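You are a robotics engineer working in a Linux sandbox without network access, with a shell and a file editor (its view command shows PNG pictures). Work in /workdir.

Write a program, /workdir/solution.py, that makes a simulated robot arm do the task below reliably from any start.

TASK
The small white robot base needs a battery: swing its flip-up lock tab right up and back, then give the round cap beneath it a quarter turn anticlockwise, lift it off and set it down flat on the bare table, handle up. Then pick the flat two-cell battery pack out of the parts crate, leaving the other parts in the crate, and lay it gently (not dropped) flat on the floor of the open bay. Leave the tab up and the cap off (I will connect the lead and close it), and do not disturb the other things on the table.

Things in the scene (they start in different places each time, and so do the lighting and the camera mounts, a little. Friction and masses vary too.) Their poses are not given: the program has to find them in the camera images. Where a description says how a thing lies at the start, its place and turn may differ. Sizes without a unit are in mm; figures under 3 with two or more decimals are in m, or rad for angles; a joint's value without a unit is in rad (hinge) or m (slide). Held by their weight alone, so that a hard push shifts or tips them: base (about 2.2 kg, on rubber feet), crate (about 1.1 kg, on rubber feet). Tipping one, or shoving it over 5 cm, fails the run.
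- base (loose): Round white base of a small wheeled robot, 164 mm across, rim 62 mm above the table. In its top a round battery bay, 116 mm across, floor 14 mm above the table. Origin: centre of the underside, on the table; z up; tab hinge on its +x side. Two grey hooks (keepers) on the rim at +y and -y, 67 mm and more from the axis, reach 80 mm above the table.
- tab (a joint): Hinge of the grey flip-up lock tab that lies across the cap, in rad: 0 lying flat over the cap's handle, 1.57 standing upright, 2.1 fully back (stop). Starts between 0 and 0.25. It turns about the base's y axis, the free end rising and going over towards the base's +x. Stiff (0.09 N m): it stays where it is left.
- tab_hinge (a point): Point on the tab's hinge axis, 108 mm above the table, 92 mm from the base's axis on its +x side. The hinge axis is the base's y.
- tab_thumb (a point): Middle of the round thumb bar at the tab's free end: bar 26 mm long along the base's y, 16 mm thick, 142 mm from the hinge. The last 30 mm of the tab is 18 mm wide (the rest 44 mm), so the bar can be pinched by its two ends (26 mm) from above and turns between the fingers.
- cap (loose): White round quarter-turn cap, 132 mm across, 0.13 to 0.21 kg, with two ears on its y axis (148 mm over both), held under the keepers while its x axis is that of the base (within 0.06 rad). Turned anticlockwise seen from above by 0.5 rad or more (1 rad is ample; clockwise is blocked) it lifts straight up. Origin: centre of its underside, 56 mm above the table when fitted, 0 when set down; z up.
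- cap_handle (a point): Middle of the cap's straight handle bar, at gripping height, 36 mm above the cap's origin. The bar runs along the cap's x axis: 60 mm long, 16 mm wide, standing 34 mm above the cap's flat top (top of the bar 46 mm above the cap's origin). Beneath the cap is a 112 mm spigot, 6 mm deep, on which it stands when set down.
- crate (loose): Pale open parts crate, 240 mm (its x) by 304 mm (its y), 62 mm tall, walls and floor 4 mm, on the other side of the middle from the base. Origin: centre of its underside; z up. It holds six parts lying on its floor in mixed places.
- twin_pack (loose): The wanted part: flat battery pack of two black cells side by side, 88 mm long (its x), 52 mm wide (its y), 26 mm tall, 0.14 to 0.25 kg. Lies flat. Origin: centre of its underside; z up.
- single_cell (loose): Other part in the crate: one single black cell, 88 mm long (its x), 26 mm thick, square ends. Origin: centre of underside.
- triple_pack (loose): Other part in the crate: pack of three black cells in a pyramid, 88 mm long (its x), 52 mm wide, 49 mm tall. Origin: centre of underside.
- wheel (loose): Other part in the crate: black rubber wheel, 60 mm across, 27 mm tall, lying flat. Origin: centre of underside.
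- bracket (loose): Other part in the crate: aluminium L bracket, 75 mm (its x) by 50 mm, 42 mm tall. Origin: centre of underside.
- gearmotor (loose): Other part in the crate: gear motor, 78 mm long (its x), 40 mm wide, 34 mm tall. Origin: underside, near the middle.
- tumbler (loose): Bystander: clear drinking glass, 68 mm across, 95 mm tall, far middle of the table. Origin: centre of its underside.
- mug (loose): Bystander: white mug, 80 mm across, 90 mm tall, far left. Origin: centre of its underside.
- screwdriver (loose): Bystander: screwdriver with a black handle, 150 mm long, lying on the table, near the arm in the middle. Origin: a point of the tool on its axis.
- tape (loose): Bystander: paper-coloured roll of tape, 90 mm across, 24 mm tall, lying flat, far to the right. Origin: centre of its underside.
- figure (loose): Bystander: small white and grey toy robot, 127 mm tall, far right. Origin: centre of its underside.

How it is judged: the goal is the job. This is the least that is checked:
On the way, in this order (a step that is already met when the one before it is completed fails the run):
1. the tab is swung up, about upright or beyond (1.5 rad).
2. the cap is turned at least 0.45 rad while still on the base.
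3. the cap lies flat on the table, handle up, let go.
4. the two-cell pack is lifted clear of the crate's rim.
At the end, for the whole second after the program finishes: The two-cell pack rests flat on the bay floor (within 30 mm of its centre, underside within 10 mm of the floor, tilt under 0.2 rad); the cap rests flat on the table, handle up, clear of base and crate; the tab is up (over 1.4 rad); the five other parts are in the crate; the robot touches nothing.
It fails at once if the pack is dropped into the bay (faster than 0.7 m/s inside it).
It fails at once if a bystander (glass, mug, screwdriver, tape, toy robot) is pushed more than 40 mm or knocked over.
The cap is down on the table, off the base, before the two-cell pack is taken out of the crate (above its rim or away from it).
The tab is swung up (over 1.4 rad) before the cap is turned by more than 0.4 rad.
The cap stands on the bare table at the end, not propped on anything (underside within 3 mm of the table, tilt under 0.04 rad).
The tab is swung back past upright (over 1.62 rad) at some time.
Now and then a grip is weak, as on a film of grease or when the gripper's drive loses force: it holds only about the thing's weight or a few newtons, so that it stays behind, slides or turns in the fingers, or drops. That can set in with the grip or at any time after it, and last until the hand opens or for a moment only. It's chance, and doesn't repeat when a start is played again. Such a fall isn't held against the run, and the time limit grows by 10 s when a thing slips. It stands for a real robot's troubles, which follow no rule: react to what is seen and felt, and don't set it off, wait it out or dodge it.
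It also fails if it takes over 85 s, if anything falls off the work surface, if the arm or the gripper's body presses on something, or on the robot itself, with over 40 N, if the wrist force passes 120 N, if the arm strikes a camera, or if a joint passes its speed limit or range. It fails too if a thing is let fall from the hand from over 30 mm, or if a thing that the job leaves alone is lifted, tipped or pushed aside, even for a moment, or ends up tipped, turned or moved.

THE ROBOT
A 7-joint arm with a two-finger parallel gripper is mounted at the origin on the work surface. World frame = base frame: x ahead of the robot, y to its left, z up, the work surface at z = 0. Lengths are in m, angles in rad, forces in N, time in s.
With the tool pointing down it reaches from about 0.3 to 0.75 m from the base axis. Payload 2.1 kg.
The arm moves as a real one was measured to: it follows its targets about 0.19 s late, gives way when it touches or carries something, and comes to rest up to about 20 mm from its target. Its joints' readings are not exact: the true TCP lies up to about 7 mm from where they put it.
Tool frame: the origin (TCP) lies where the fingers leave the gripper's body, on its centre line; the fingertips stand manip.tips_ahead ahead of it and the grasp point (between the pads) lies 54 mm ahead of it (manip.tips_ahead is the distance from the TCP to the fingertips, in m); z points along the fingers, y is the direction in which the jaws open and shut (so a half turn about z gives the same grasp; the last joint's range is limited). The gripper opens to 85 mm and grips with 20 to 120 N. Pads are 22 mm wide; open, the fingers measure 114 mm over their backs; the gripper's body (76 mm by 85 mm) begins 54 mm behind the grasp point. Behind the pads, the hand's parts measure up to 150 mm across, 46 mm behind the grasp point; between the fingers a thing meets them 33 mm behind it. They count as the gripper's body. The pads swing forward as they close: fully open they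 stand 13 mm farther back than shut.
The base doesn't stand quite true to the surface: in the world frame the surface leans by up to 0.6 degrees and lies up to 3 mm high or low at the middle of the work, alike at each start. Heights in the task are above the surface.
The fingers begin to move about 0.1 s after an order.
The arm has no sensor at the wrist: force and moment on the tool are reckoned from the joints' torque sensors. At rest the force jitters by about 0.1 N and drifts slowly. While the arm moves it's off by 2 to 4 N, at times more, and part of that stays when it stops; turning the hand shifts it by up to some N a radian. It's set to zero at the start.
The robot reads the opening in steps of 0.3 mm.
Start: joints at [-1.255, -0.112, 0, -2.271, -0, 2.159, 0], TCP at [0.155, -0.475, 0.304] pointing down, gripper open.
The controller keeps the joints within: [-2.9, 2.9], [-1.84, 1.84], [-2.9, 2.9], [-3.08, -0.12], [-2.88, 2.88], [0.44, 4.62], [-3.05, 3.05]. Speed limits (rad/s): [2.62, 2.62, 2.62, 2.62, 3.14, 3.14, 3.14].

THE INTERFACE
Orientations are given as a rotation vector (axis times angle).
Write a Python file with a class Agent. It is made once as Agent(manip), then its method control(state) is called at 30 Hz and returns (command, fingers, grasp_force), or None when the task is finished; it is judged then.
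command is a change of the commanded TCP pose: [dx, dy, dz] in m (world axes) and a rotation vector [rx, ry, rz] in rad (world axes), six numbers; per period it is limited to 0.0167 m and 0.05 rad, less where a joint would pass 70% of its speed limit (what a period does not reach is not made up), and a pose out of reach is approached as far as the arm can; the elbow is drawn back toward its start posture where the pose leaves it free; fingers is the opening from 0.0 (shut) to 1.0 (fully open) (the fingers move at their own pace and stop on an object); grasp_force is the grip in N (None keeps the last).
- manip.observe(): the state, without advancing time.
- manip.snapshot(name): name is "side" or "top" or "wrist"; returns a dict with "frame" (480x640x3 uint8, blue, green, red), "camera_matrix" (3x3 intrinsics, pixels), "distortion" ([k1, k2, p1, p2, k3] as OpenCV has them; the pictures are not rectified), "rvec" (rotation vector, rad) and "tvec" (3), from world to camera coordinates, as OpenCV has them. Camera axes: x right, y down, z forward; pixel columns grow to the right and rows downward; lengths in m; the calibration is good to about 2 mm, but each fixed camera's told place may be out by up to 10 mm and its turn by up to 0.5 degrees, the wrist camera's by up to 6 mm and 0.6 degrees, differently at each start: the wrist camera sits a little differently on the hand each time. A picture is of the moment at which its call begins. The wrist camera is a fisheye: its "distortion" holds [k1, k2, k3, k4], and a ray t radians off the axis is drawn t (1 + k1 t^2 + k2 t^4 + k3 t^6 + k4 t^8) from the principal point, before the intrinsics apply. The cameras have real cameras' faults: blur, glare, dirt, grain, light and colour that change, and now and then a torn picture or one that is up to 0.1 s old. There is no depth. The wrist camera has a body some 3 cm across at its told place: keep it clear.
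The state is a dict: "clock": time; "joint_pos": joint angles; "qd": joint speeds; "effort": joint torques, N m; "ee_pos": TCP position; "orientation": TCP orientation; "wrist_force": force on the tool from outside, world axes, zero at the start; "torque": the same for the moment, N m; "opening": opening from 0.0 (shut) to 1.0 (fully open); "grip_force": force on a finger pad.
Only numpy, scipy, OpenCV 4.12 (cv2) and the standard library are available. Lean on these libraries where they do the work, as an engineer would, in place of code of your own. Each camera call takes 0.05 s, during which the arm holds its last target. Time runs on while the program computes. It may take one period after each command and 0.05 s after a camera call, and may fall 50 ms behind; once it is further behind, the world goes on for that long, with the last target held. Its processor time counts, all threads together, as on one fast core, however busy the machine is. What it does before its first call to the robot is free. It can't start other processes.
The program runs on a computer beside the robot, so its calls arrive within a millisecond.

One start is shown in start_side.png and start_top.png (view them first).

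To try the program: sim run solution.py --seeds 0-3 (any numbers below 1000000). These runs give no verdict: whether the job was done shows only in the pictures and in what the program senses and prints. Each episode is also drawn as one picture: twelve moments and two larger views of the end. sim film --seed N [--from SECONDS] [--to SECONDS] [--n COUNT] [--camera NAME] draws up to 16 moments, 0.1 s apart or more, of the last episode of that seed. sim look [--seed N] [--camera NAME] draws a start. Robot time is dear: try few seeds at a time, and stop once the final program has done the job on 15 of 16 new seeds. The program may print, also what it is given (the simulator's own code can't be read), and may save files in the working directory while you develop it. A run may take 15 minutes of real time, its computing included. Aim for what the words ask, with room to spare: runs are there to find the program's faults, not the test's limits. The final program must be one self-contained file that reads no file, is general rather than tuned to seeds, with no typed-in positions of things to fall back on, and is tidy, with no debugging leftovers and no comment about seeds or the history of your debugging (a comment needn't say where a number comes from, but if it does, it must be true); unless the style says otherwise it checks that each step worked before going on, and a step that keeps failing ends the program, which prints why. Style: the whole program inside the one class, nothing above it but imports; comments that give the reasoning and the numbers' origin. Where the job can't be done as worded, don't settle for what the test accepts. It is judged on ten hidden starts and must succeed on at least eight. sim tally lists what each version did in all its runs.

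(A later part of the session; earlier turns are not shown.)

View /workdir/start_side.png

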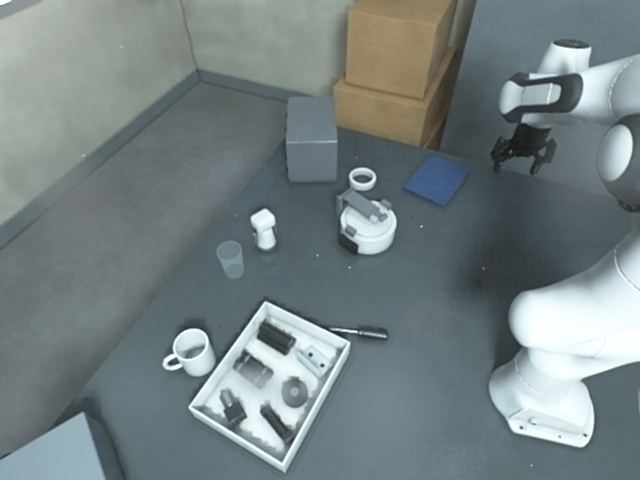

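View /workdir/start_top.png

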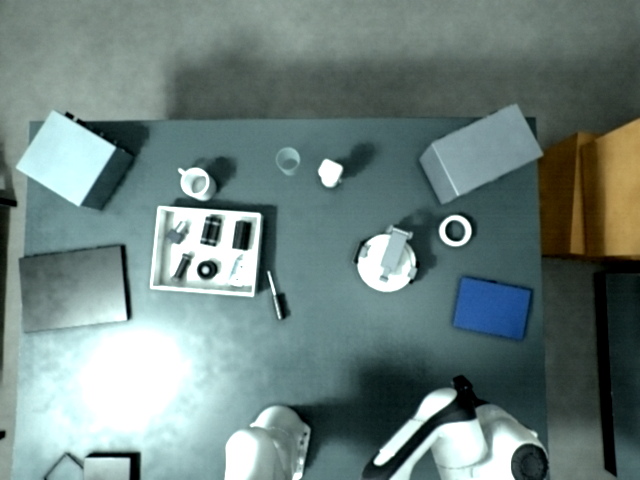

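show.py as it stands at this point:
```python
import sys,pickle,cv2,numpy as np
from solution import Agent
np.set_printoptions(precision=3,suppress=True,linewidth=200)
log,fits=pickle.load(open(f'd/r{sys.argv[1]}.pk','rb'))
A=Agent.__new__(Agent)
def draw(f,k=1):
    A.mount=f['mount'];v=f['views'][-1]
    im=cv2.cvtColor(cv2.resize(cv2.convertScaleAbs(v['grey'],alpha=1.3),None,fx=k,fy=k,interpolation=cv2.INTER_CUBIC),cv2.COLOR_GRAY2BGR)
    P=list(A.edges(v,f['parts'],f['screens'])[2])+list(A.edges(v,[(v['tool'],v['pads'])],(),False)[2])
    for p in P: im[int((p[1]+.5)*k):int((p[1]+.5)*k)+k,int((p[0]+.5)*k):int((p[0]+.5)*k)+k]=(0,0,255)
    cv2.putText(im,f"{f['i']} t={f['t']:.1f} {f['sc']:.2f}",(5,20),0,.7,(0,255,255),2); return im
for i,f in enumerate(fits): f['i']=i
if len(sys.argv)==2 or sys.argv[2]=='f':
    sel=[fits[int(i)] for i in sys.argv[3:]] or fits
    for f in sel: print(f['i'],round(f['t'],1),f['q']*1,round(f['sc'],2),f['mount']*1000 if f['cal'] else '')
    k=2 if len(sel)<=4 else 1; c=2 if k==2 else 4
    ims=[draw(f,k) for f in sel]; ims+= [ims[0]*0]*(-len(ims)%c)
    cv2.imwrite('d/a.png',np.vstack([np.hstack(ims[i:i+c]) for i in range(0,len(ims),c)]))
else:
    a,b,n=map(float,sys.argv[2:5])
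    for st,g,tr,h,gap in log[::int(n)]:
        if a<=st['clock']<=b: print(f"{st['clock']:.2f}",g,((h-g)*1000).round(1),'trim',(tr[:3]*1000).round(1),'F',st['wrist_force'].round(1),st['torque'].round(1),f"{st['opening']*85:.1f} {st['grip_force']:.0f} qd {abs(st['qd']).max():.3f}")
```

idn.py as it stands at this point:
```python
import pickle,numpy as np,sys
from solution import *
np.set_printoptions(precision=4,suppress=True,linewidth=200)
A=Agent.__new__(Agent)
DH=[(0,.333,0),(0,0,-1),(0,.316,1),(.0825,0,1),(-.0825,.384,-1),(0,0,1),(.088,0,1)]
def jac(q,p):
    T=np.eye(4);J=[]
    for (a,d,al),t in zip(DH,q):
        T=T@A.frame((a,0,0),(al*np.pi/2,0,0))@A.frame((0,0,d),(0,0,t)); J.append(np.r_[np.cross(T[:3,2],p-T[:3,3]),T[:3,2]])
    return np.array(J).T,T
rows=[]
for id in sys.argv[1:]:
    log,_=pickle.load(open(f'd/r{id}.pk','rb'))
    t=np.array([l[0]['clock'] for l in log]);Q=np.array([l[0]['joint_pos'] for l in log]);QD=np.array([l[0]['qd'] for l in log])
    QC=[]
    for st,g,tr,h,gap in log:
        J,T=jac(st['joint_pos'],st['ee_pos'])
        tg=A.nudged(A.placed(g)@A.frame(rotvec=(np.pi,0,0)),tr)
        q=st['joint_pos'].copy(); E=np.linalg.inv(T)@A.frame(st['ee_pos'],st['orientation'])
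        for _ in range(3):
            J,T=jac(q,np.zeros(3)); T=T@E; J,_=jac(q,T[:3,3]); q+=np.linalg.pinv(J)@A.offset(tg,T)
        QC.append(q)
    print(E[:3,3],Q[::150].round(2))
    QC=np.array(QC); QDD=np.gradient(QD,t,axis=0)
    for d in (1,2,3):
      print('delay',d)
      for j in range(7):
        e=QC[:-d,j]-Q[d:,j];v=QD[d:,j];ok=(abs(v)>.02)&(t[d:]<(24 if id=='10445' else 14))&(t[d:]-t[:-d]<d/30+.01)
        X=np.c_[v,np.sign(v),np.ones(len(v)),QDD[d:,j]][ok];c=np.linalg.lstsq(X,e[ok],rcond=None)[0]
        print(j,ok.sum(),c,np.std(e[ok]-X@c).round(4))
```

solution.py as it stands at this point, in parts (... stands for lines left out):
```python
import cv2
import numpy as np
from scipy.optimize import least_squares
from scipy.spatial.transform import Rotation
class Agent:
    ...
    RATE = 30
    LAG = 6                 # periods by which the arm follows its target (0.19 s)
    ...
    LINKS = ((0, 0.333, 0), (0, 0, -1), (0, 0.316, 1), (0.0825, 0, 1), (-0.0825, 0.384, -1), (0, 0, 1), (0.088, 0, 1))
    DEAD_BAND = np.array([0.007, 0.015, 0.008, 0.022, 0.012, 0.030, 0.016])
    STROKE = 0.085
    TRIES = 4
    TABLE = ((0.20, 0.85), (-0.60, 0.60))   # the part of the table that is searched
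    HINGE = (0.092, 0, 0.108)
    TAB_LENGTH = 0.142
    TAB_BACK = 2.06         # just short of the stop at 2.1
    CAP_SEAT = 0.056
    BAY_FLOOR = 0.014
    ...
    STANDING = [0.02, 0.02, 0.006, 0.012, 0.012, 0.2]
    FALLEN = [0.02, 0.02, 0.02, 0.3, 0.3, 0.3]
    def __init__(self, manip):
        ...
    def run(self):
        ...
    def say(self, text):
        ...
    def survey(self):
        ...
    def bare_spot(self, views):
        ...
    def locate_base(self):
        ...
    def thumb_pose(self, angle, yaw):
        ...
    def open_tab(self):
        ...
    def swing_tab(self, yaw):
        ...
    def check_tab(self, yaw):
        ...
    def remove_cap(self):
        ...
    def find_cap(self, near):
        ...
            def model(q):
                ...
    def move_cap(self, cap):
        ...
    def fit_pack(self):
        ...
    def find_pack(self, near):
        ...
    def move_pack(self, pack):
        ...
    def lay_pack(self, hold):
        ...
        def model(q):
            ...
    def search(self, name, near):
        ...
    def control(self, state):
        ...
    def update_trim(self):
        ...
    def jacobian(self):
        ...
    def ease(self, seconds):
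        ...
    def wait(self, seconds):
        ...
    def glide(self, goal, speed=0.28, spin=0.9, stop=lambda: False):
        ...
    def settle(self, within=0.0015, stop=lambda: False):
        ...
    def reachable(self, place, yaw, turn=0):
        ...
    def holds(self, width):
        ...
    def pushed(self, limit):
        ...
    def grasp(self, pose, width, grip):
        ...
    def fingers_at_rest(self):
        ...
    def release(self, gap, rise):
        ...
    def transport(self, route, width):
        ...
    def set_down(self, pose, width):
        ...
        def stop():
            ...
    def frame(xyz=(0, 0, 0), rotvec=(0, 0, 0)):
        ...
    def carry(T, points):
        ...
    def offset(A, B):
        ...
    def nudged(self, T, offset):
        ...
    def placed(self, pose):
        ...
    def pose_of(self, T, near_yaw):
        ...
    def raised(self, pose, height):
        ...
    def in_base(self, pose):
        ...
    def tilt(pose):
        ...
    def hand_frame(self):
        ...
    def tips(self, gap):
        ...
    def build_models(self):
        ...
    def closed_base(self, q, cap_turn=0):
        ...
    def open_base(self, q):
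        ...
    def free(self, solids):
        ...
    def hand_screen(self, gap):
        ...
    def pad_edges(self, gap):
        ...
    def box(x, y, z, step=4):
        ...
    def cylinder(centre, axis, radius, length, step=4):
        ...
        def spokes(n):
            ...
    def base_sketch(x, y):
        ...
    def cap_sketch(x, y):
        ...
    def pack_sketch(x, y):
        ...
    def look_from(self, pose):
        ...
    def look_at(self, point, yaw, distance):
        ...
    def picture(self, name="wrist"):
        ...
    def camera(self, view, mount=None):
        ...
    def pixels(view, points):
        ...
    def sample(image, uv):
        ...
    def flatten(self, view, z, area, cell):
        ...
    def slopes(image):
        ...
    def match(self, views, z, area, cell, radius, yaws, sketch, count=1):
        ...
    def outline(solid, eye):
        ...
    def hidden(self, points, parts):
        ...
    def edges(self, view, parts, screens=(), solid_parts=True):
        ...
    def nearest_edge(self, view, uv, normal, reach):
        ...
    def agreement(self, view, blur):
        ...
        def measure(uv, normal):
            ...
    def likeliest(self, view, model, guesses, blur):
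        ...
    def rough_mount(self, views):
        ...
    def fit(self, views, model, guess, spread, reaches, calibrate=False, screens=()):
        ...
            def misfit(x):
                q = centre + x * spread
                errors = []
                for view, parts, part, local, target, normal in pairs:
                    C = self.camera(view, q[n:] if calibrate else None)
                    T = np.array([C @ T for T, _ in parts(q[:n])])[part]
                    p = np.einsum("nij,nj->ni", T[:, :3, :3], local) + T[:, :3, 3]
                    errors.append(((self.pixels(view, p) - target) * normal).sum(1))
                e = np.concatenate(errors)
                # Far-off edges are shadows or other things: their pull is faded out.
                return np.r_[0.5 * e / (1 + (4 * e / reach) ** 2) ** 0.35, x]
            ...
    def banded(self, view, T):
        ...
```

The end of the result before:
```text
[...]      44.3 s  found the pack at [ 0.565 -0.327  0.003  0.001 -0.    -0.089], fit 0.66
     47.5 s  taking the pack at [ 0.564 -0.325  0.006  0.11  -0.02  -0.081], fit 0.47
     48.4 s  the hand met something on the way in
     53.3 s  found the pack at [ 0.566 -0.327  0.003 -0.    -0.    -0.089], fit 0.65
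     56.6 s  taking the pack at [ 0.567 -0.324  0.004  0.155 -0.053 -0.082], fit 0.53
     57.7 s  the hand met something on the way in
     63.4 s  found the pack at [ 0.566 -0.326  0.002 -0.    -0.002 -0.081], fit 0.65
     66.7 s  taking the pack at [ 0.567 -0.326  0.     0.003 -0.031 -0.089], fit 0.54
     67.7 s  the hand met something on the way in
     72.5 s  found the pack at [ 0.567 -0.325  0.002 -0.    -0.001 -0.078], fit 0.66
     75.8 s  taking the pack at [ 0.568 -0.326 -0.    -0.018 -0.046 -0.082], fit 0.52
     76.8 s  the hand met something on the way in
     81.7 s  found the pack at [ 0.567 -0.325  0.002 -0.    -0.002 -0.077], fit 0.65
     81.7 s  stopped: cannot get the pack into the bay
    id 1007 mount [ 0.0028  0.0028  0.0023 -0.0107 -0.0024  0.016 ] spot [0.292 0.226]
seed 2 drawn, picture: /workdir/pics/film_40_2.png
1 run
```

```bash
cd /workdir; python3 show.py 1007 47.4 49.2 2 | cut -c1-175;python3 show.py 1007 66.6 68.2 2 | cut -c1-175; python3 show.py 1007 f 7 10 15 20; sim film --seed 2 --from 67 --to 68.2 --n 6 --camera wrist
```

View /workdir/d/a.png

```text
47.52 [ 0.565 -0.328  0.148  0.002 -0.001 -0.089] [ 1.1 -0.3 -0.9  2.8 -5.2  1. ] trim [0.6 1.3 0.1] F [-0.4 -0.7  0.3] [-0.   0.1 -0. ] 62.0 0 qd 0.008
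47.58 [ 0.565 -0.328  0.146  0.005 -0.001 -0.088] [ 1.1 -0.1  1.  -0.1 -4.6  0.7] trim [1.1 2.6 0.4] F [-0.  -0.3  0.3] [0.  0.1 0. ] 62.0 0 qd 0.005
47.65 [ 0.565 -0.328  0.143  0.01  -0.002 -0.088] [ 1.2  0.3  3.9 -4.6 -3.8  0.4] trim [2.  4.5 0.6] F [-0.2 -0.1  0. ] [ 0.   0.1 -0. ] 62.0 0 qd 0.015
47.72 [ 0.565 -0.328  0.139  0.016 -0.003 -0.088] [ 1.3  1.1  7.5 -9.7 -2.6  0.4] trim [2.9 6.5 0.8] F [ 0.1 -0.6  0.5] [-0.   0.1  0. ] 62.0 0 qd 0.040
47.78 [ 0.564 -0.329  0.135  0.024 -0.005 -0.087] [  1.4   2.5  11.5 -14.9  -0.9   0.9] trim [2.7 6.2 0.9] F [-0.2  0.8  0.3] [-0.1  0.1 -0. ] 62.0 0 qd 0.066
47.85 [ 0.564 -0.329  0.129  0.032 -0.006 -0.087] [  1.6   4.6  15.3 -19.9   1.5   1.7] trim [2.4 5.6 0.6] F [0.3 2.1 0.6] [-0.1  0.1 -0. ] 62.0 0 qd 0.083
47.92 [ 0.564 -0.329  0.124  0.041 -0.008 -0.086] [  1.7   6.6  18.6 -24.6   5.1   2.3] trim [2.2 4.7 0. ] F [1.3 1.6 0.9] [-0.1  0.1  0.1] 62.0 0 qd 0.085
47.98 [ 0.564 -0.33   0.118  0.051 -0.01  -0.085] [  1.2   8.   21.  -29.1  10.1   1.7] trim [ 2.   3.7 -0.9] F [0.9 0.7 0.2] [0.  0.1 0.1] 62.0 0 qd 0.093
48.05 [ 0.564 -0.33   0.112  0.06  -0.011 -0.085] [  0.2   8.7  22.3 -32.7  15.   -1.5] trim [ 2.   2.6 -1.9] F [-0.9  0.4  0.7] [-0.   0.  -0.1] 62.0 0 qd 0.125
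48.12 [ 0.564 -0.331  0.106  0.07  -0.013 -0.084] [ -0.9   8.7  22.3 -34.9  17.6  -6.6] trim [ 2.2  1.6 -2.9] F [ 0.9  1.  -0.3] [0.  0.1 0. ] 62.0 0 qd 0.156
48.18 [ 0.563 -0.331  0.101  0.079 -0.015 -0.084] [ -2.1   8.3  21.2 -35.2  18.4  -9.8] trim [ 2.6  0.5 -3.7] F [ 0.6 -0.2  0.2] [-0.   0.1  0. ] 62.0 0 qd 0.179
48.25 [ 0.563 -0.332  0.096  0.087 -0.016 -0.083] [ -3.6   7.6  19.  -33.8  18.3 -11.3] trim [ 3.3 -0.6 -4.3] F [ 0.4  0.4 -0.2] [-0.1  0.1  0. ] 62.0 0 qd 0.193
48.32 [ 0.563 -0.332  0.091  0.095 -0.018 -0.082] [ -5.3   6.8  16.1 -31.1  18.  -11.7] trim [ 4.3 -1.6 -4.6] F [-0.6  0.5  0. ] [-0.1  0.1 -0. ] 62.0 0 qd 0.203
48.38 [ 0.563 -0.332  0.087  0.101 -0.019 -0.082] [ -6.5   5.8  12.7 -27.3  17.7 -11.5] trim [ 5.2 -2.7 -4.5] F [0.1 0.8 0.2] [-0.1  0.1  0. ] 62.0 0 qd 0.212
48.45 [ 0.557 -0.327  0.097  0.078 -0.003 -0.094] [ 0.5 -0.2  0.7  3.5 -2.7 -2.7] trim [ 2.6 -1.5 -4.8] F [-6.5  5.1 10.6] [ 0.9  1.7 -0.2] 62.0 7 qd 0.123
48.52 [ 0.557 -0.327  0.097  0.078 -0.003 -0.094] [ 0.8 -0.6  1.   8.6 -7.2 -5.2] trim [ 2.6 -1.5 -4.8] F [-5.8  7.1 12.6] [ 1.5  1.3 -0.2] 62.0 9 qd 0.069
48.58 [ 0.557 -0.327  0.097  0.078 -0.003 -0.094] [ 0.6 -1.5  1.6  8.  -8.1 -6.4] trim [ 2.6 -1.5 -4.8] F [-0.5  1.9  6.4] [0.3 0.2 0. ] 60.1 6 qd 0.008
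48.65 [ 0.557 -0.327  0.097  0.078 -0.003 -0.094] [ 0.6 -1.4  1.6  8.1 -8.1 -6.4] trim [ 2.6 -1.5 -4.8] F [-0.7  1.   6.3] [-0.   0.4  0. ] 60.1 6 qd 0.005
48.72 [ 0.557 -0.327  0.098  0.078 -0.003 -0.094] [ 0.6 -1.4  1.2  8.1 -8.1 -6.4] trim [ 2.3 -1.2 -4.1] F [-0.4  0.8  6.2] [-0.1  0.4  0. ] 60.1 5 qd 0.002
48.78 [ 0.557 -0.328  0.101  0.078 -0.003 -0.094] [ 0.6 -1.1 -2.   8.1 -8.1 -6.4] trim [ 0.9 -0.3 -1. ] F [-0.9  1.1  6.2] [-0.   0.4  0. ] 60.1 5 qd 0.001
48.85 [ 0.557 -0.328  0.107  0.078 -0.003 -0.094] [ 0.6 -0.7 -7.8  8.  -8.1 -6.4] trim [-0.7  0.4  1.2] F [-0.7  1.1  6.2] [-0.   0.4  0. ] 60.1 5 qd 0.001
48.92 [ 0.557 -0.329  0.114  0.078 -0.003 -0.094] [  0.7  -0.1 -15.4   7.9  -8.3  -6.4] trim [-1.5 -0.1  0.7] F [-0.8  1.7  3.9] [0.  0.4 0. ] 60.1 4 qd 0.008
48.98 [ 0.557 -0.329  0.124  0.078 -0.003 -0.094] [  0.7   0.7 -24.4   8.2  -8.1  -6.3] trim [-2.3 -1.   0.5] F [0.5 1.2 0.5] [-0.1  0.   0. ] 60.1 1 qd 0.023
49.05 [ 0.557 -0.33   0.134  0.078 -0.003 -0.094] [  0.6   1.6 -33.8   9.2  -6.9  -6.1] trim [-3.  -1.9  0.3] F [-0.1  0.2 -1.4] [-0.1  0.1  0. ] 60.1 0 qd 0.083
49.12 [ 0.557 -0.331  0.145  0.078 -0.003 -0.094] [  0.5   2.6 -41.8  10.7  -5.1  -5.5] trim [-3.4 -2.8  0.5] F [ 0.3  1.9 -1.7] [-0.1  0.1  0. ] 60.1 0 qd 0.160
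49.18 [ 0.557 -0.332  0.155  0.078 -0.003 -0.094] [  0.6   3.  -46.8  11.8  -3.3  -4.3] trim [-3.3 -4.   1.2] F [ 0.4  0.5 -1.1] [-0.1  0.1  0. ] 60.1 0 qd 0.236
66.71 [ 0.566 -0.326  0.148 -0.    -0.003 -0.081] [ 3.  -1.8  1.8 -7.2  1.6 -4.5] trim [-2.   2.9  7.8] F [-0.2  0.6 -0.3] [ 0.   0.1 -0. ] 62.0 0 qd 0.012
66.78 [ 0.566 -0.326  0.146 -0.    -0.003 -0.082] [ 2.7 -1.9  3.4 -6.9  2.6 -4.7] trim [-2.4  3.4  7.5] F [-0.3  0.7 -0.7] [ 0.  0. -0.] 62.0 0 qd 0.011
66.84 [ 0.566 -0.326  0.143  0.    -0.004 -0.082] [ 2.4 -1.8  5.9 -6.4  4.1 -4.9] trim [-2.8  4.   7.4] F [-1.1  1.2 -0.6] [ 0.   0.  -0.1] 62.0 0 qd 0.018
66.91 [ 0.566 -0.326  0.14   0.    -0.006 -0.082] [ 2.  -1.4  8.9 -5.4  6.5 -5. ] trim [-3.1  4.6  7.2] F [-0.4  0.6 -0.8] [ 0.1  0.  -0. ] 62.0 0 qd 0.030
66.97 [ 0.565 -0.326  0.136  0.    -0.008 -0.083] [ 1.1 -0.7 12.1 -3.7 10.1 -5.2] trim [-3.1  5.1  7. ] F [-0.1  0.9 -0. ] [-0.  0. -0.] 62.0 0 qd 0.047
67.04 [ 0.565 -0.326  0.131  0.001 -0.009 -0.083] [ 0.2  0.2 15.4 -1.7 13.6 -5.3] trim [-3.   5.5  6.6] F [-0.2  1.1 -0.7] [ 0.  0. -0.] 62.0 0 qd 0.079
67.11 [ 0.565 -0.326  0.125  0.001 -0.012 -0.084] [-0.7  1.3 18.6 -0.5 14.9 -5.3] trim [-2.6  5.8  5.9] F [-0.   1.3 -0.8] [ 0.  0. -0.] 62.0 0 qd 0.126
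67.17 [ 0.565 -0.326  0.12   0.001 -0.014 -0.084] [-1.6  2.5 21.6 -0.  15.  -5.2] trim [-2.1  5.8  4.9] F [ 1.3  0.5 -0.2] [0.  0.1 0.1] 62.0 0 qd 0.168
67.24 [ 0.565 -0.326  0.114  0.001 -0.016 -0.085] [-2.5  3.7 24.2  0.1 14.4 -5. ] trim [-1.4  5.7  4. ] F [0.2 0.5 0.8] [-0.   0.1  0. ] 62.0 0 qd 0.197
67.31 [ 0.565 -0.326  0.108  0.002 -0.018 -0.086] [-3.2  4.8 26.   0.  13.4 -3.7] trim [-0.5  5.3  3. ] F [-0.   1.1  0.7] [-0.   0.1 -0. ] 62.0 0 qd 0.218
67.38 [ 0.565 -0.326  0.102  0.002 -0.021 -0.086] [-3.5  5.5 26.5  0.1 12.2 -1.1] trim [0.4 4.8 2. ] F [-0.1  2.3 -0.7] [ 0.   0.1 -0. ] 62.0 0 qd 0.231
67.44 [ 0.565 -0.326  0.097  0.002 -0.023 -0.087] [-3.5  5.9 25.9  0.3 11.1  2.3] trim [1.3 4.4 1.1] F [-1.2  0.3  0.1] [ 0.   0.  -0.1] 62.0 0 qd 0.234
67.51 [ 0.565 -0.326  0.092  0.002 -0.025 -0.088] [-3.2  6.  24.2  0.7  9.9  5.8] trim [2.2 3.9 0.1] F [-0.7  0.3  0.1] [ 0.   0.1 -0.1] 62.0 0 qd 0.232
67.58 [ 0.565 -0.326  0.087  0.002 -0.027 -0.088] [-2.9  5.8 21.6  1.2  8.7  9. ] trim [ 3.   3.4 -0.8] F [0.  0.1 0.3] [-0.   0.1 -0. ] 62.0 0 qd 0.237
67.64 [ 0.564 -0.326  0.083  0.003 -0.028 -0.088] [-2.8  5.6 18.3  1.6  7.4 10.8] trim [ 3.7  2.8 -1.7] F [0.6 0.6 0.1] [-0.   0.1  0.1] 62.0 0 qd 0.228
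67.71 [ 0.564 -0.326  0.08   0.003 -0.029 -0.089] [-2.9  5.4 14.4  2.1  6.3 11.4] trim [ 4.3  1.9 -2.3] F [-0.   0.9  0.9] [-0.1  0.1 -0. ] 62.0 0 qd 0.212
67.78 [ 0.562 -0.321  0.092  0.004 -0.026 -0.078] [ 0.2 -0.4  0.6 -0.5 -1.6 -0.8] trim [ 4.2  3.1 -0.6] F [-7.9  7.  11.9] [ 0.9  1.7 -0.4] 62.0 6 qd 0.034
67.84 [ 0.562 -0.321  0.092  0.004 -0.026 -0.078] [ 0.4 -0.2  0.9  0.5 -2.6 -1.9] trim [ 4.2  3.  -0.6] F [-6.1  4.4 10.5] [ 0.2  1.3 -0.3] 62.0 5 qd 0.006
67.91 [ 0.562 -0.321  0.092  0.004 -0.026 -0.078] [ 0.6 -0.5  1.5 -0.  -3.5  0.7] trim [ 4.2  3.  -0.6] F [-2.   0.8  3.1] [-0.1  0.4 -0.1] 60.1 1 qd 0.053
67.97 [ 0.562 -0.321  0.092  0.004 -0.026 -0.078] [ 0.8 -0.1  1.4  0.3 -3.7  4. ] trim [ 4.2  3.  -0.6] F [-0.4 -0.   0.9] [-0.1  0.2 -0. ] 60.1 0 qd 0.034
68.04 [ 0.562 -0.321  0.092  0.004 -0.026 -0.078] [ 1.1  0.7  0.9  1.1 -3.8  6.8] trim [3.9 3.1 0.2] F [-0.1  1.4 -0. ] [-0.1  0.1 -0. ] 60.1 0 qd 0.021
68.11 [ 0.562 -0.321  0.095  0.004 -0.026 -0.078] [ 1.5  1.3 -2.4  1.7 -4.   8.4] trim [2.5 3.4 3.3] F [-0.2  0.4  1.4] [-0.2  0.2 -0. ] 60.1 0 qd 0.010
68.17 [ 0.562 -0.321  0.101  0.004 -0.026 -0.078] [ 1.8  1.5 -8.2  1.9 -4.1  9. ] trim [1.3 3.6 5.5] F [-0.1 -0.1  1.4] [-0.2  0.2 -0. ] 60.1 0 qd 0.001
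7 44.0 [ 0.565 -0.327  0.003  0.001 -0.    -0.089] 0.66 
10 47.4 [ 0.564 -0.325  0.006  0.11  -0.02  -0.081] 0.47 
15 56.5 [ 0.567 -0.324  0.004  0.155 -0.053 -0.082] 0.53 
20 66.6 [ 0.567 -0.326  0.     0.003 -0.031 -0.089] 0.54 
picture: /workdir/pics/part_0_2.png
```

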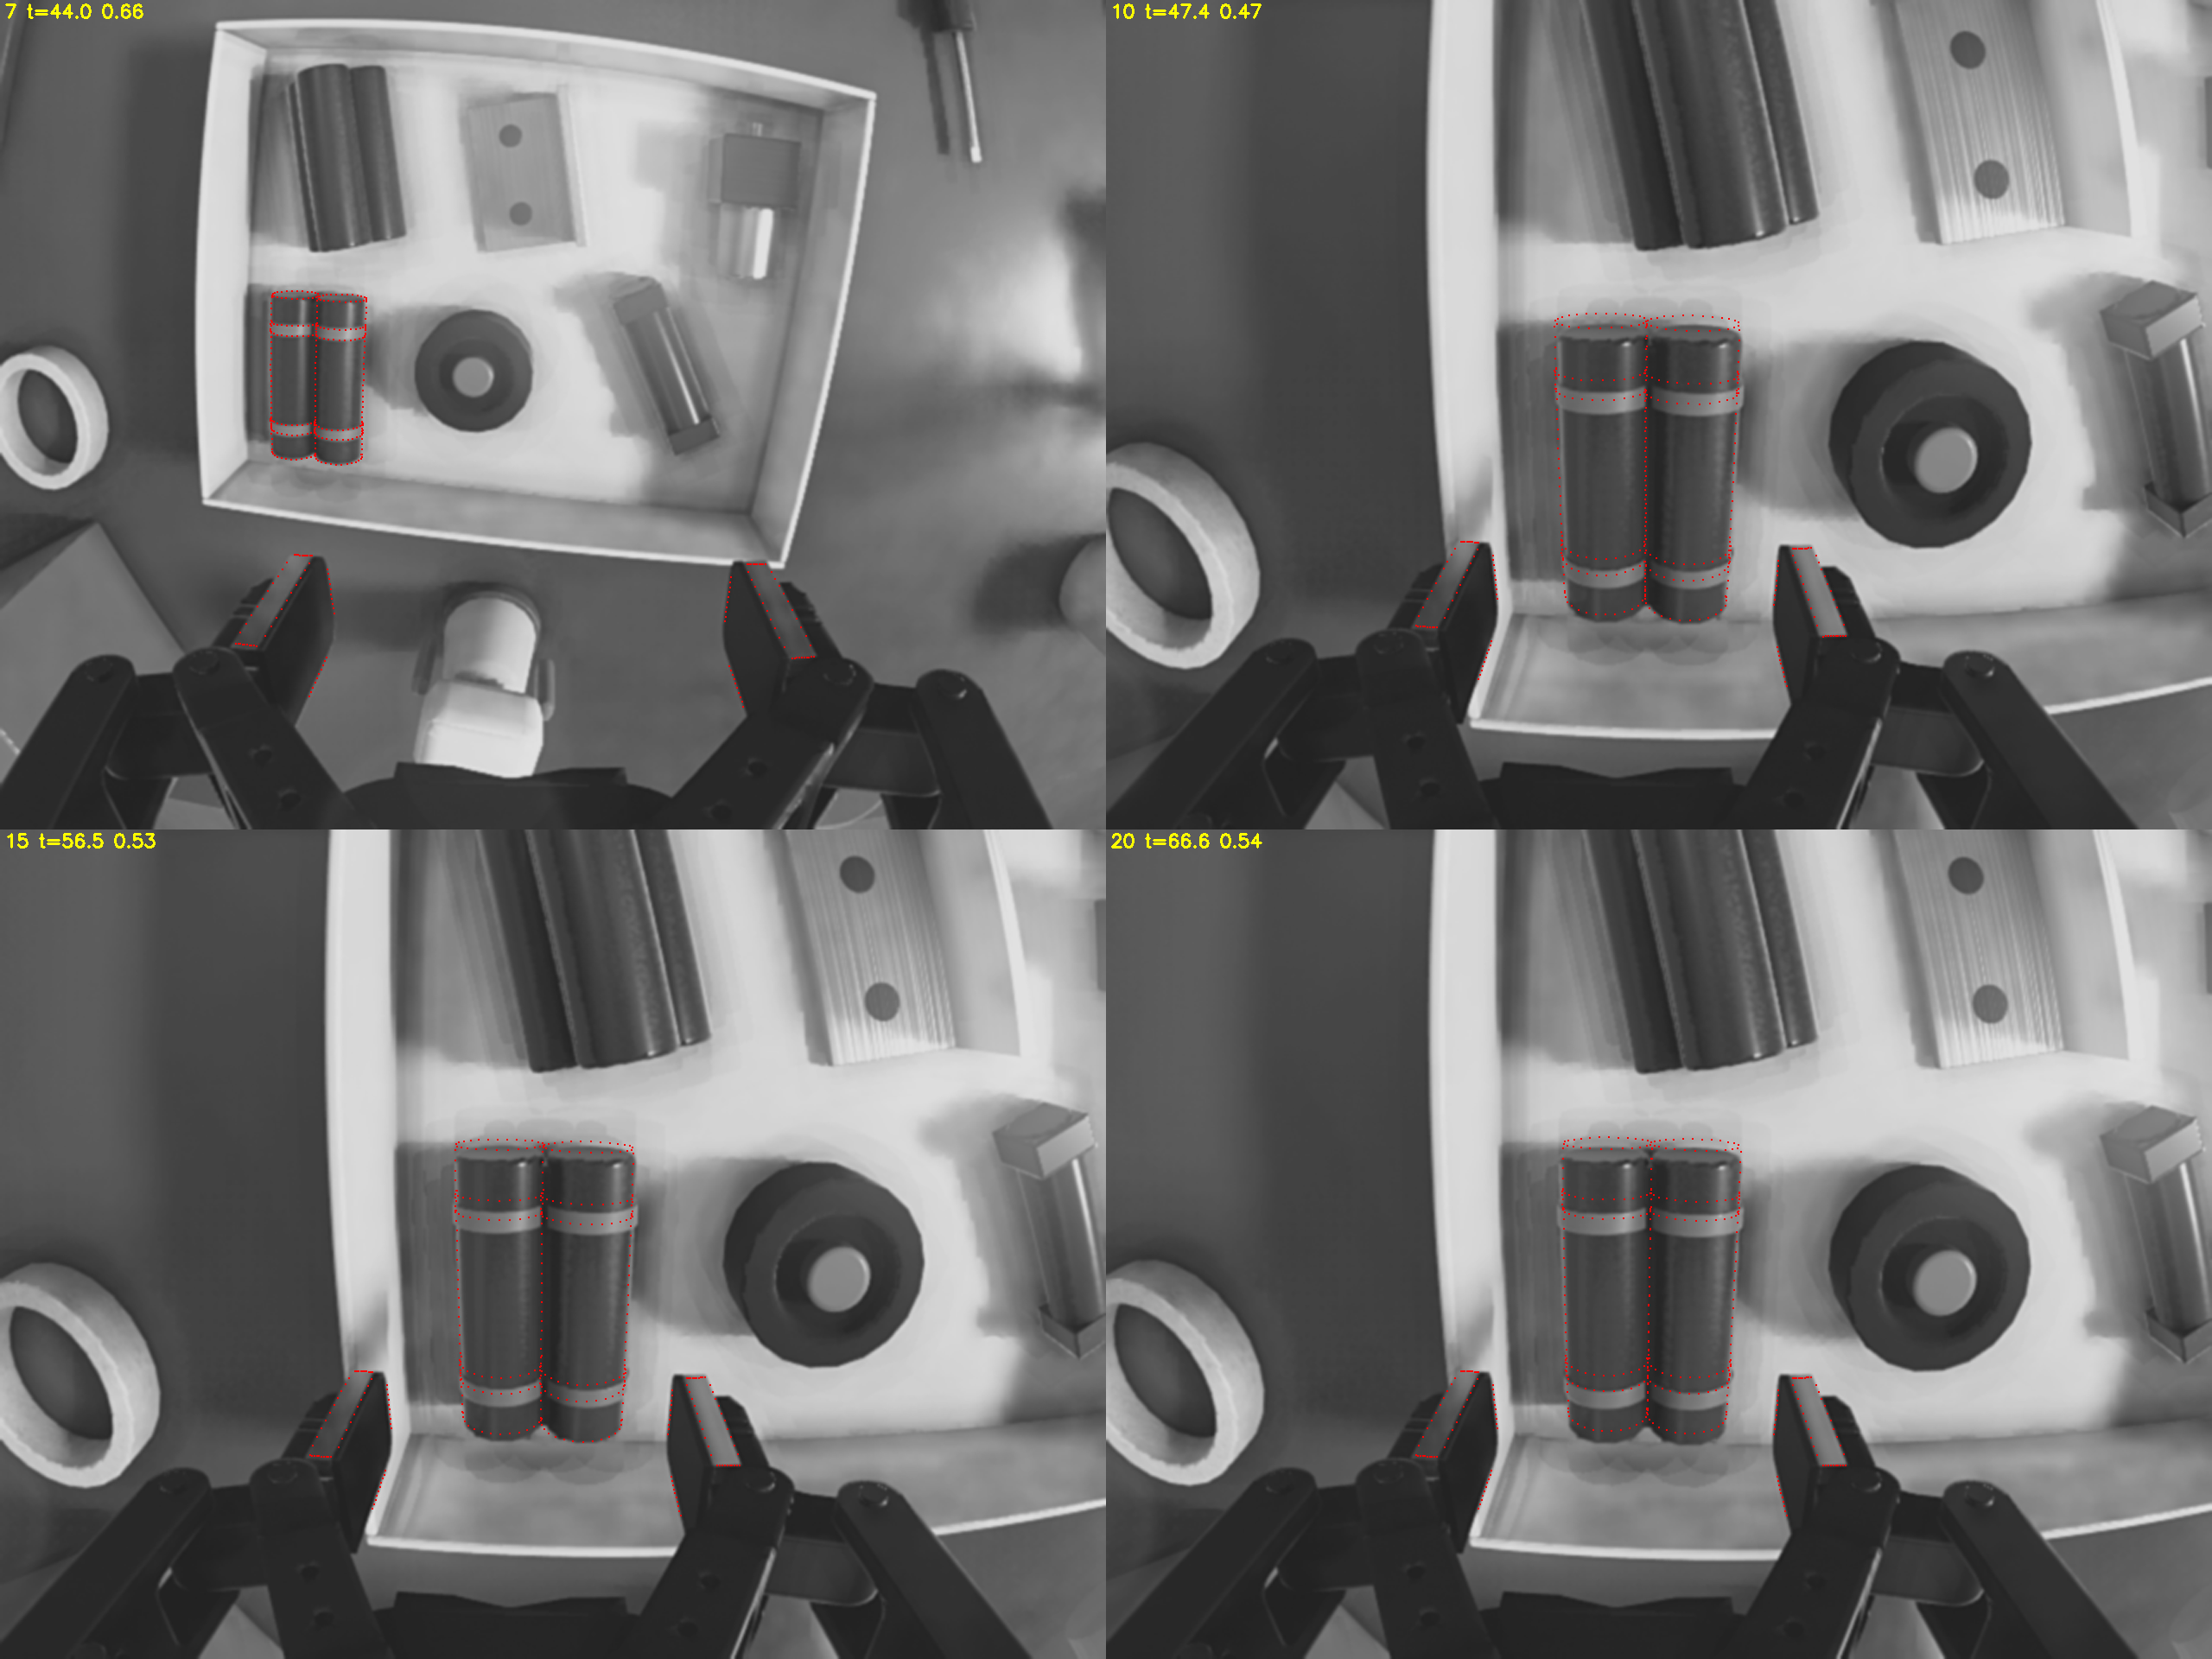

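```bash
cd /workdir; cat > idn3.py <<'E'
exec(open('idn.py').read().split('rows=[]')[0])
Q0=np.array([-1.255,-.112,0,-2.271,0,2.159,0])
D=[]
for id,keep in (('10445',lambda t:t<24.2),('8630',lambda t:(t<13.8)|(t>18.6)),('30319',lambda t:True),('30989',lambda t:t<14.8 or 19.5<t<29 or 39<t<49),('1007',lambda t:t<14 or 20<t<28 or 38<t<48 or 50<t<57)):
    log,_=pickle.load(open(f'd/r{id}.pk','rb'))
    t=np.array([l[0]['clock'] for l in log]);Q=np.array([l[0]['joint_pos'] for l in log]);QD=np.array([l[0]['qd'] for l in log])
    TG=[A.nudged(A.placed(g)@A.frame(rotvec=(np.pi,0,0)),tr) for st,g,tr,h,gap in log]
    QDD=np.gradient(QD,t,axis=0)
    for i in range(5,len(t)-1):
        st=log[i][0];J,_=jac(Q[i],st['ee_pos'])
        if keep(t[i]) and t[i+1]-t[i-5]<6/30+.01 and abs(QD[i]).max()<.45:
            T=A.frame(st['ee_pos'],st['orientation'])
            D.append((J,[A.offset(TG[i-d],T) for d in range(6)],QD[i],QDD[i],Q[i],st['effort']))
pickle.dump(D,open('d/idn.pk','wb'))
E
python3 idn3.py; cat > idn4.py <<'E'
import pickle,numpy as np
np.set_printoptions(precision=3,suppress=True,linewidth=200)
J,E,V,Ac,Q,EF=map(np.array,zip(*pickle.load(open('d/idn.pk','rb'))));print(len(J))
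Kq=np.array([40,30,50,25,35,25,10.]);Ji=np.linalg.pinv(J)
for d in (1,2,3):
 for kx,kr in ((0,0),(400,15),(750,15)):
  e=E[:,d];eq=np.einsum('nij,nj->ni',Ji,e);tau=Kq*eq+np.einsum('nij,ni->nj',J,e*np.array([kx]*3+[kr]*3))
  xd=np.einsum('nij,nj->ni',J,V);dx=np.einsum('nij,ni->nj',J,xd*np.array([37]*3+[2]*3))
  print('d',d,kx)
  for j in range(7):
    ok=abs(V[:,j])>.015
    X=np.c_[np.sign(V[:,j]),np.ones(len(V)),V[:,j],dx[:,j],Ac[:,[1,3,5]] if j in(1,3,5) else Ac[:,[0,2,j]]][ok];c=np.linalg.lstsq(X,tau[ok,j],rcond=None)[0]
    r=tau[ok,j]-X@c
    print('  ',j,c,r.std().round(3),'rel',(r.std()/c[0]).round(2))
E
python3 idn4.py
```

```text
3490
d 1 0
   0 [ 0.112 -0.044  2.274  0.181  0.214  0.377  0.214] 0.333 rel 2.97
   1 [ 0.611 -0.162  7.67  -0.264  0.884 -0.087 -0.057] 0.23 rel 0.38
   2 [0.124 0.095 0.235 0.301 0.447 0.318 0.318] 0.313 rel 2.51
   3 [ 0.611  0.001  7.904 -0.327  0.292  0.482  0.042] 0.278 rel 0.45
   4 [ 0.485 -0.178  7.565  0.032 -0.021  0.043  0.374] 0.301 rel 0.62
   5 [ 0.724 -0.131  3.486 -0.288  0.214 -0.139  0.263] 0.238 rel 0.33
   6 [ 0.204  0.065  1.766  0.038 -0.026  0.015  0.131] 0.076 rel 0.37
d 1 400
   0 [0.25  0.092 1.837 1.882 1.505 2.794 1.505] 0.551 rel 2.21
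   1 [ 1.148 -1.216  6.991  1.536  4.345 -2.396 -0.58 ] 0.828 rel 0.72
   2 [ 0.281  0.346 -2.218  2.06   2.858  1.581  1.581] 0.723 rel 2.57
   3 [ 1.11   0.822  9.626  1.241 -1.955  3.037  0.807] 0.66 rel 0.59
   4 [ 0.691 -0.156  6.521  2.015  0.362  0.49   0.467] 0.409 rel 0.59
   5 [ 0.853  0.14   3.804  1.695 -0.53   0.727  0.604] 0.332 rel 0.39
   6 [ 0.442  0.12   1.775  1.515 -0.256 -0.11   0.277] 0.081 rel 0.18
d 1 750
   0 [0.538 0.211 0.847 3.162 2.533 5.069 2.533] 0.965 rel 1.79
   1 [ 1.57  -2.066  5.743  3.208  7.154 -4.162 -0.884] 1.536 rel 0.98
   2 [ 0.448  0.615 -4.9    3.38   4.772  2.726  2.726] 1.091 rel 2.44
   3 [ 1.616  1.453 12.083  2.547 -3.686  5.045  1.334] 1.129 rel 0.7
   4 [ 0.717 -0.036  3.847  3.419  1.005  0.932  0.524] 0.6 rel 0.84
   5 [ 0.712  0.343  4.041  3.275 -1.005  1.294  0.764] 0.714 rel 1.0
   6 [ 0.442  0.12   1.775  1.515 -0.256 -0.11   0.277] 0.081 rel 0.18
d 2 0
   0 [ 0.121 -0.033  1.8    0.156  0.149  0.316  0.149] 0.288 rel 2.38
   1 [ 0.582 -0.163  6.913 -0.241  0.72  -0.101 -0.047] 0.195 rel 0.33
   2 [0.127 0.086 0.034 0.245 0.412 0.231 0.231] 0.266 rel 2.09
   3 [ 0.607  0.012  7.039 -0.314  0.235  0.355  0.05 ] 0.233 rel 0.38
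   4 [ 0.479 -0.152  6.203  0.046 -0.04   0.069  0.194] 0.247 rel 0.52
   5 [ 0.718 -0.129  2.788 -0.277  0.214 -0.116  0.166] 0.205 rel 0.29
   6 [ 0.202  0.063  1.45   0.035 -0.008  0.015  0.081] 0.064 rel 0.32
d 2 400
   0 [0.286 0.113 0.776 1.61  1.227 2.063 1.227] 0.399 rel 1.39
   1 [ 1.084 -1.249  6.525  1.34   3.518 -1.883 -0.411] 0.595 rel 0.55
   2 [ 0.325  0.317 -2.829  1.73   2.507  1.153  1.153] 0.594 rel 1.83
   3 [ 1.118  0.861  8.041  1.096 -1.595  2.321  0.599] 0.417 rel 0.37
   4 [ 0.682 -0.128  5.165  1.761  0.285  0.419  0.231] 0.337 rel 0.49
   5 [ 0.876  0.143  3.123  1.552 -0.369  0.509  0.386] 0.27 rel 0.31
   6 [ 0.443  0.12   1.417  1.269 -0.144 -0.062  0.16 ] 0.055 rel 0.12
d 2 750
   0 [ 0.577  0.247 -0.645  2.708  2.081  3.771  2.081] 0.765 rel 1.33
   1 [ 1.477 -2.121  5.56   2.813  5.794 -3.231 -0.617] 1.127 rel 0.76
   2 [ 0.514  0.571 -5.661  2.844  4.151  2.015  2.015] 0.896 rel 1.74
   3 [ 1.632  1.515  9.828  2.263 -3.003  3.852  0.977] 0.696 rel 0.43
   4 [ 0.714 -0.025  2.88   2.961  0.82   0.75   0.273] 0.486 rel 0.68
   5 [ 0.759  0.344  3.454  3.007 -0.753  0.913  0.488] 0.621 rel 0.82
   6 [ 0.443  0.12   1.417  1.269 -0.144 -0.062  0.16 ] 0.055 rel 0.12
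d 3 0
   0 [ 0.123 -0.019  1.382  0.126  0.091  0.256  0.091] 0.252 rel 2.05
   1 [ 0.556 -0.163  6.101 -0.221  0.558 -0.111 -0.033] 0.176 rel 0.32
   2 [ 0.13   0.076 -0.159  0.189  0.373  0.152  0.152] 0.232 rel 1.79
   3 [ 0.6    0.023  6.16  -0.304  0.176  0.234  0.059] 0.211 rel 0.35
   4 [ 0.477 -0.132  4.856  0.058 -0.058  0.091  0.039] 0.222 rel 0.47
   5 [ 0.712 -0.129  2.057 -0.276  0.211 -0.098  0.075] 0.188 rel 0.26
   6 [0.199 0.062 1.136 0.032 0.011 0.013 0.036] 0.057 rel 0.29
d 3 400
   0 [ 0.305  0.137 -0.119  1.317  0.97   1.394  0.97 ] 0.327 rel 1.07
   1 [ 1.029 -1.27   5.937  1.112  2.679 -1.346 -0.213] 0.453 rel 0.44
   2 [ 0.361  0.295 -3.252  1.384  2.174  0.754  0.754] 0.538 rel 1.49
   3 [ 1.115  0.891  6.564  0.907 -1.23   1.605  0.382] 0.313 rel 0.28
   4 [ 0.68  -0.107  3.875  1.488  0.209  0.347  0.028] 0.304 rel 0.45
   5 [ 0.89   0.142  2.379  1.32  -0.212  0.283  0.177] 0.249 rel 0.28
   6 [ 0.443  0.12   1.081  1.022 -0.039 -0.022  0.054] 0.044 rel 0.1
d 3 750
   0 [ 0.588  0.287 -1.872  2.219  1.663  2.583  1.663] 0.681 rel 1.16
   1 [ 1.397 -2.16   5.199  2.364  4.411 -2.26  -0.3  ] 0.861 rel 0.62
   2 [ 0.565  0.54  -6.094  2.279  3.566  1.349  1.349] 0.816 rel 1.45
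   3 [ 1.63   1.563  7.777  1.904 -2.315  2.658  0.603] 0.483 rel 0.3
   4 [ 0.718 -0.022  2.021  2.468  0.642  0.568  0.057] 0.407 rel 0.57
   5 [ 0.793  0.341  2.788  2.601 -0.505  0.525  0.221] 0.57 rel 0.72
   6 [ 0.443  0.12   1.081  1.022 -0.039 -0.022  0.054] 0.044 rel 0.1
```

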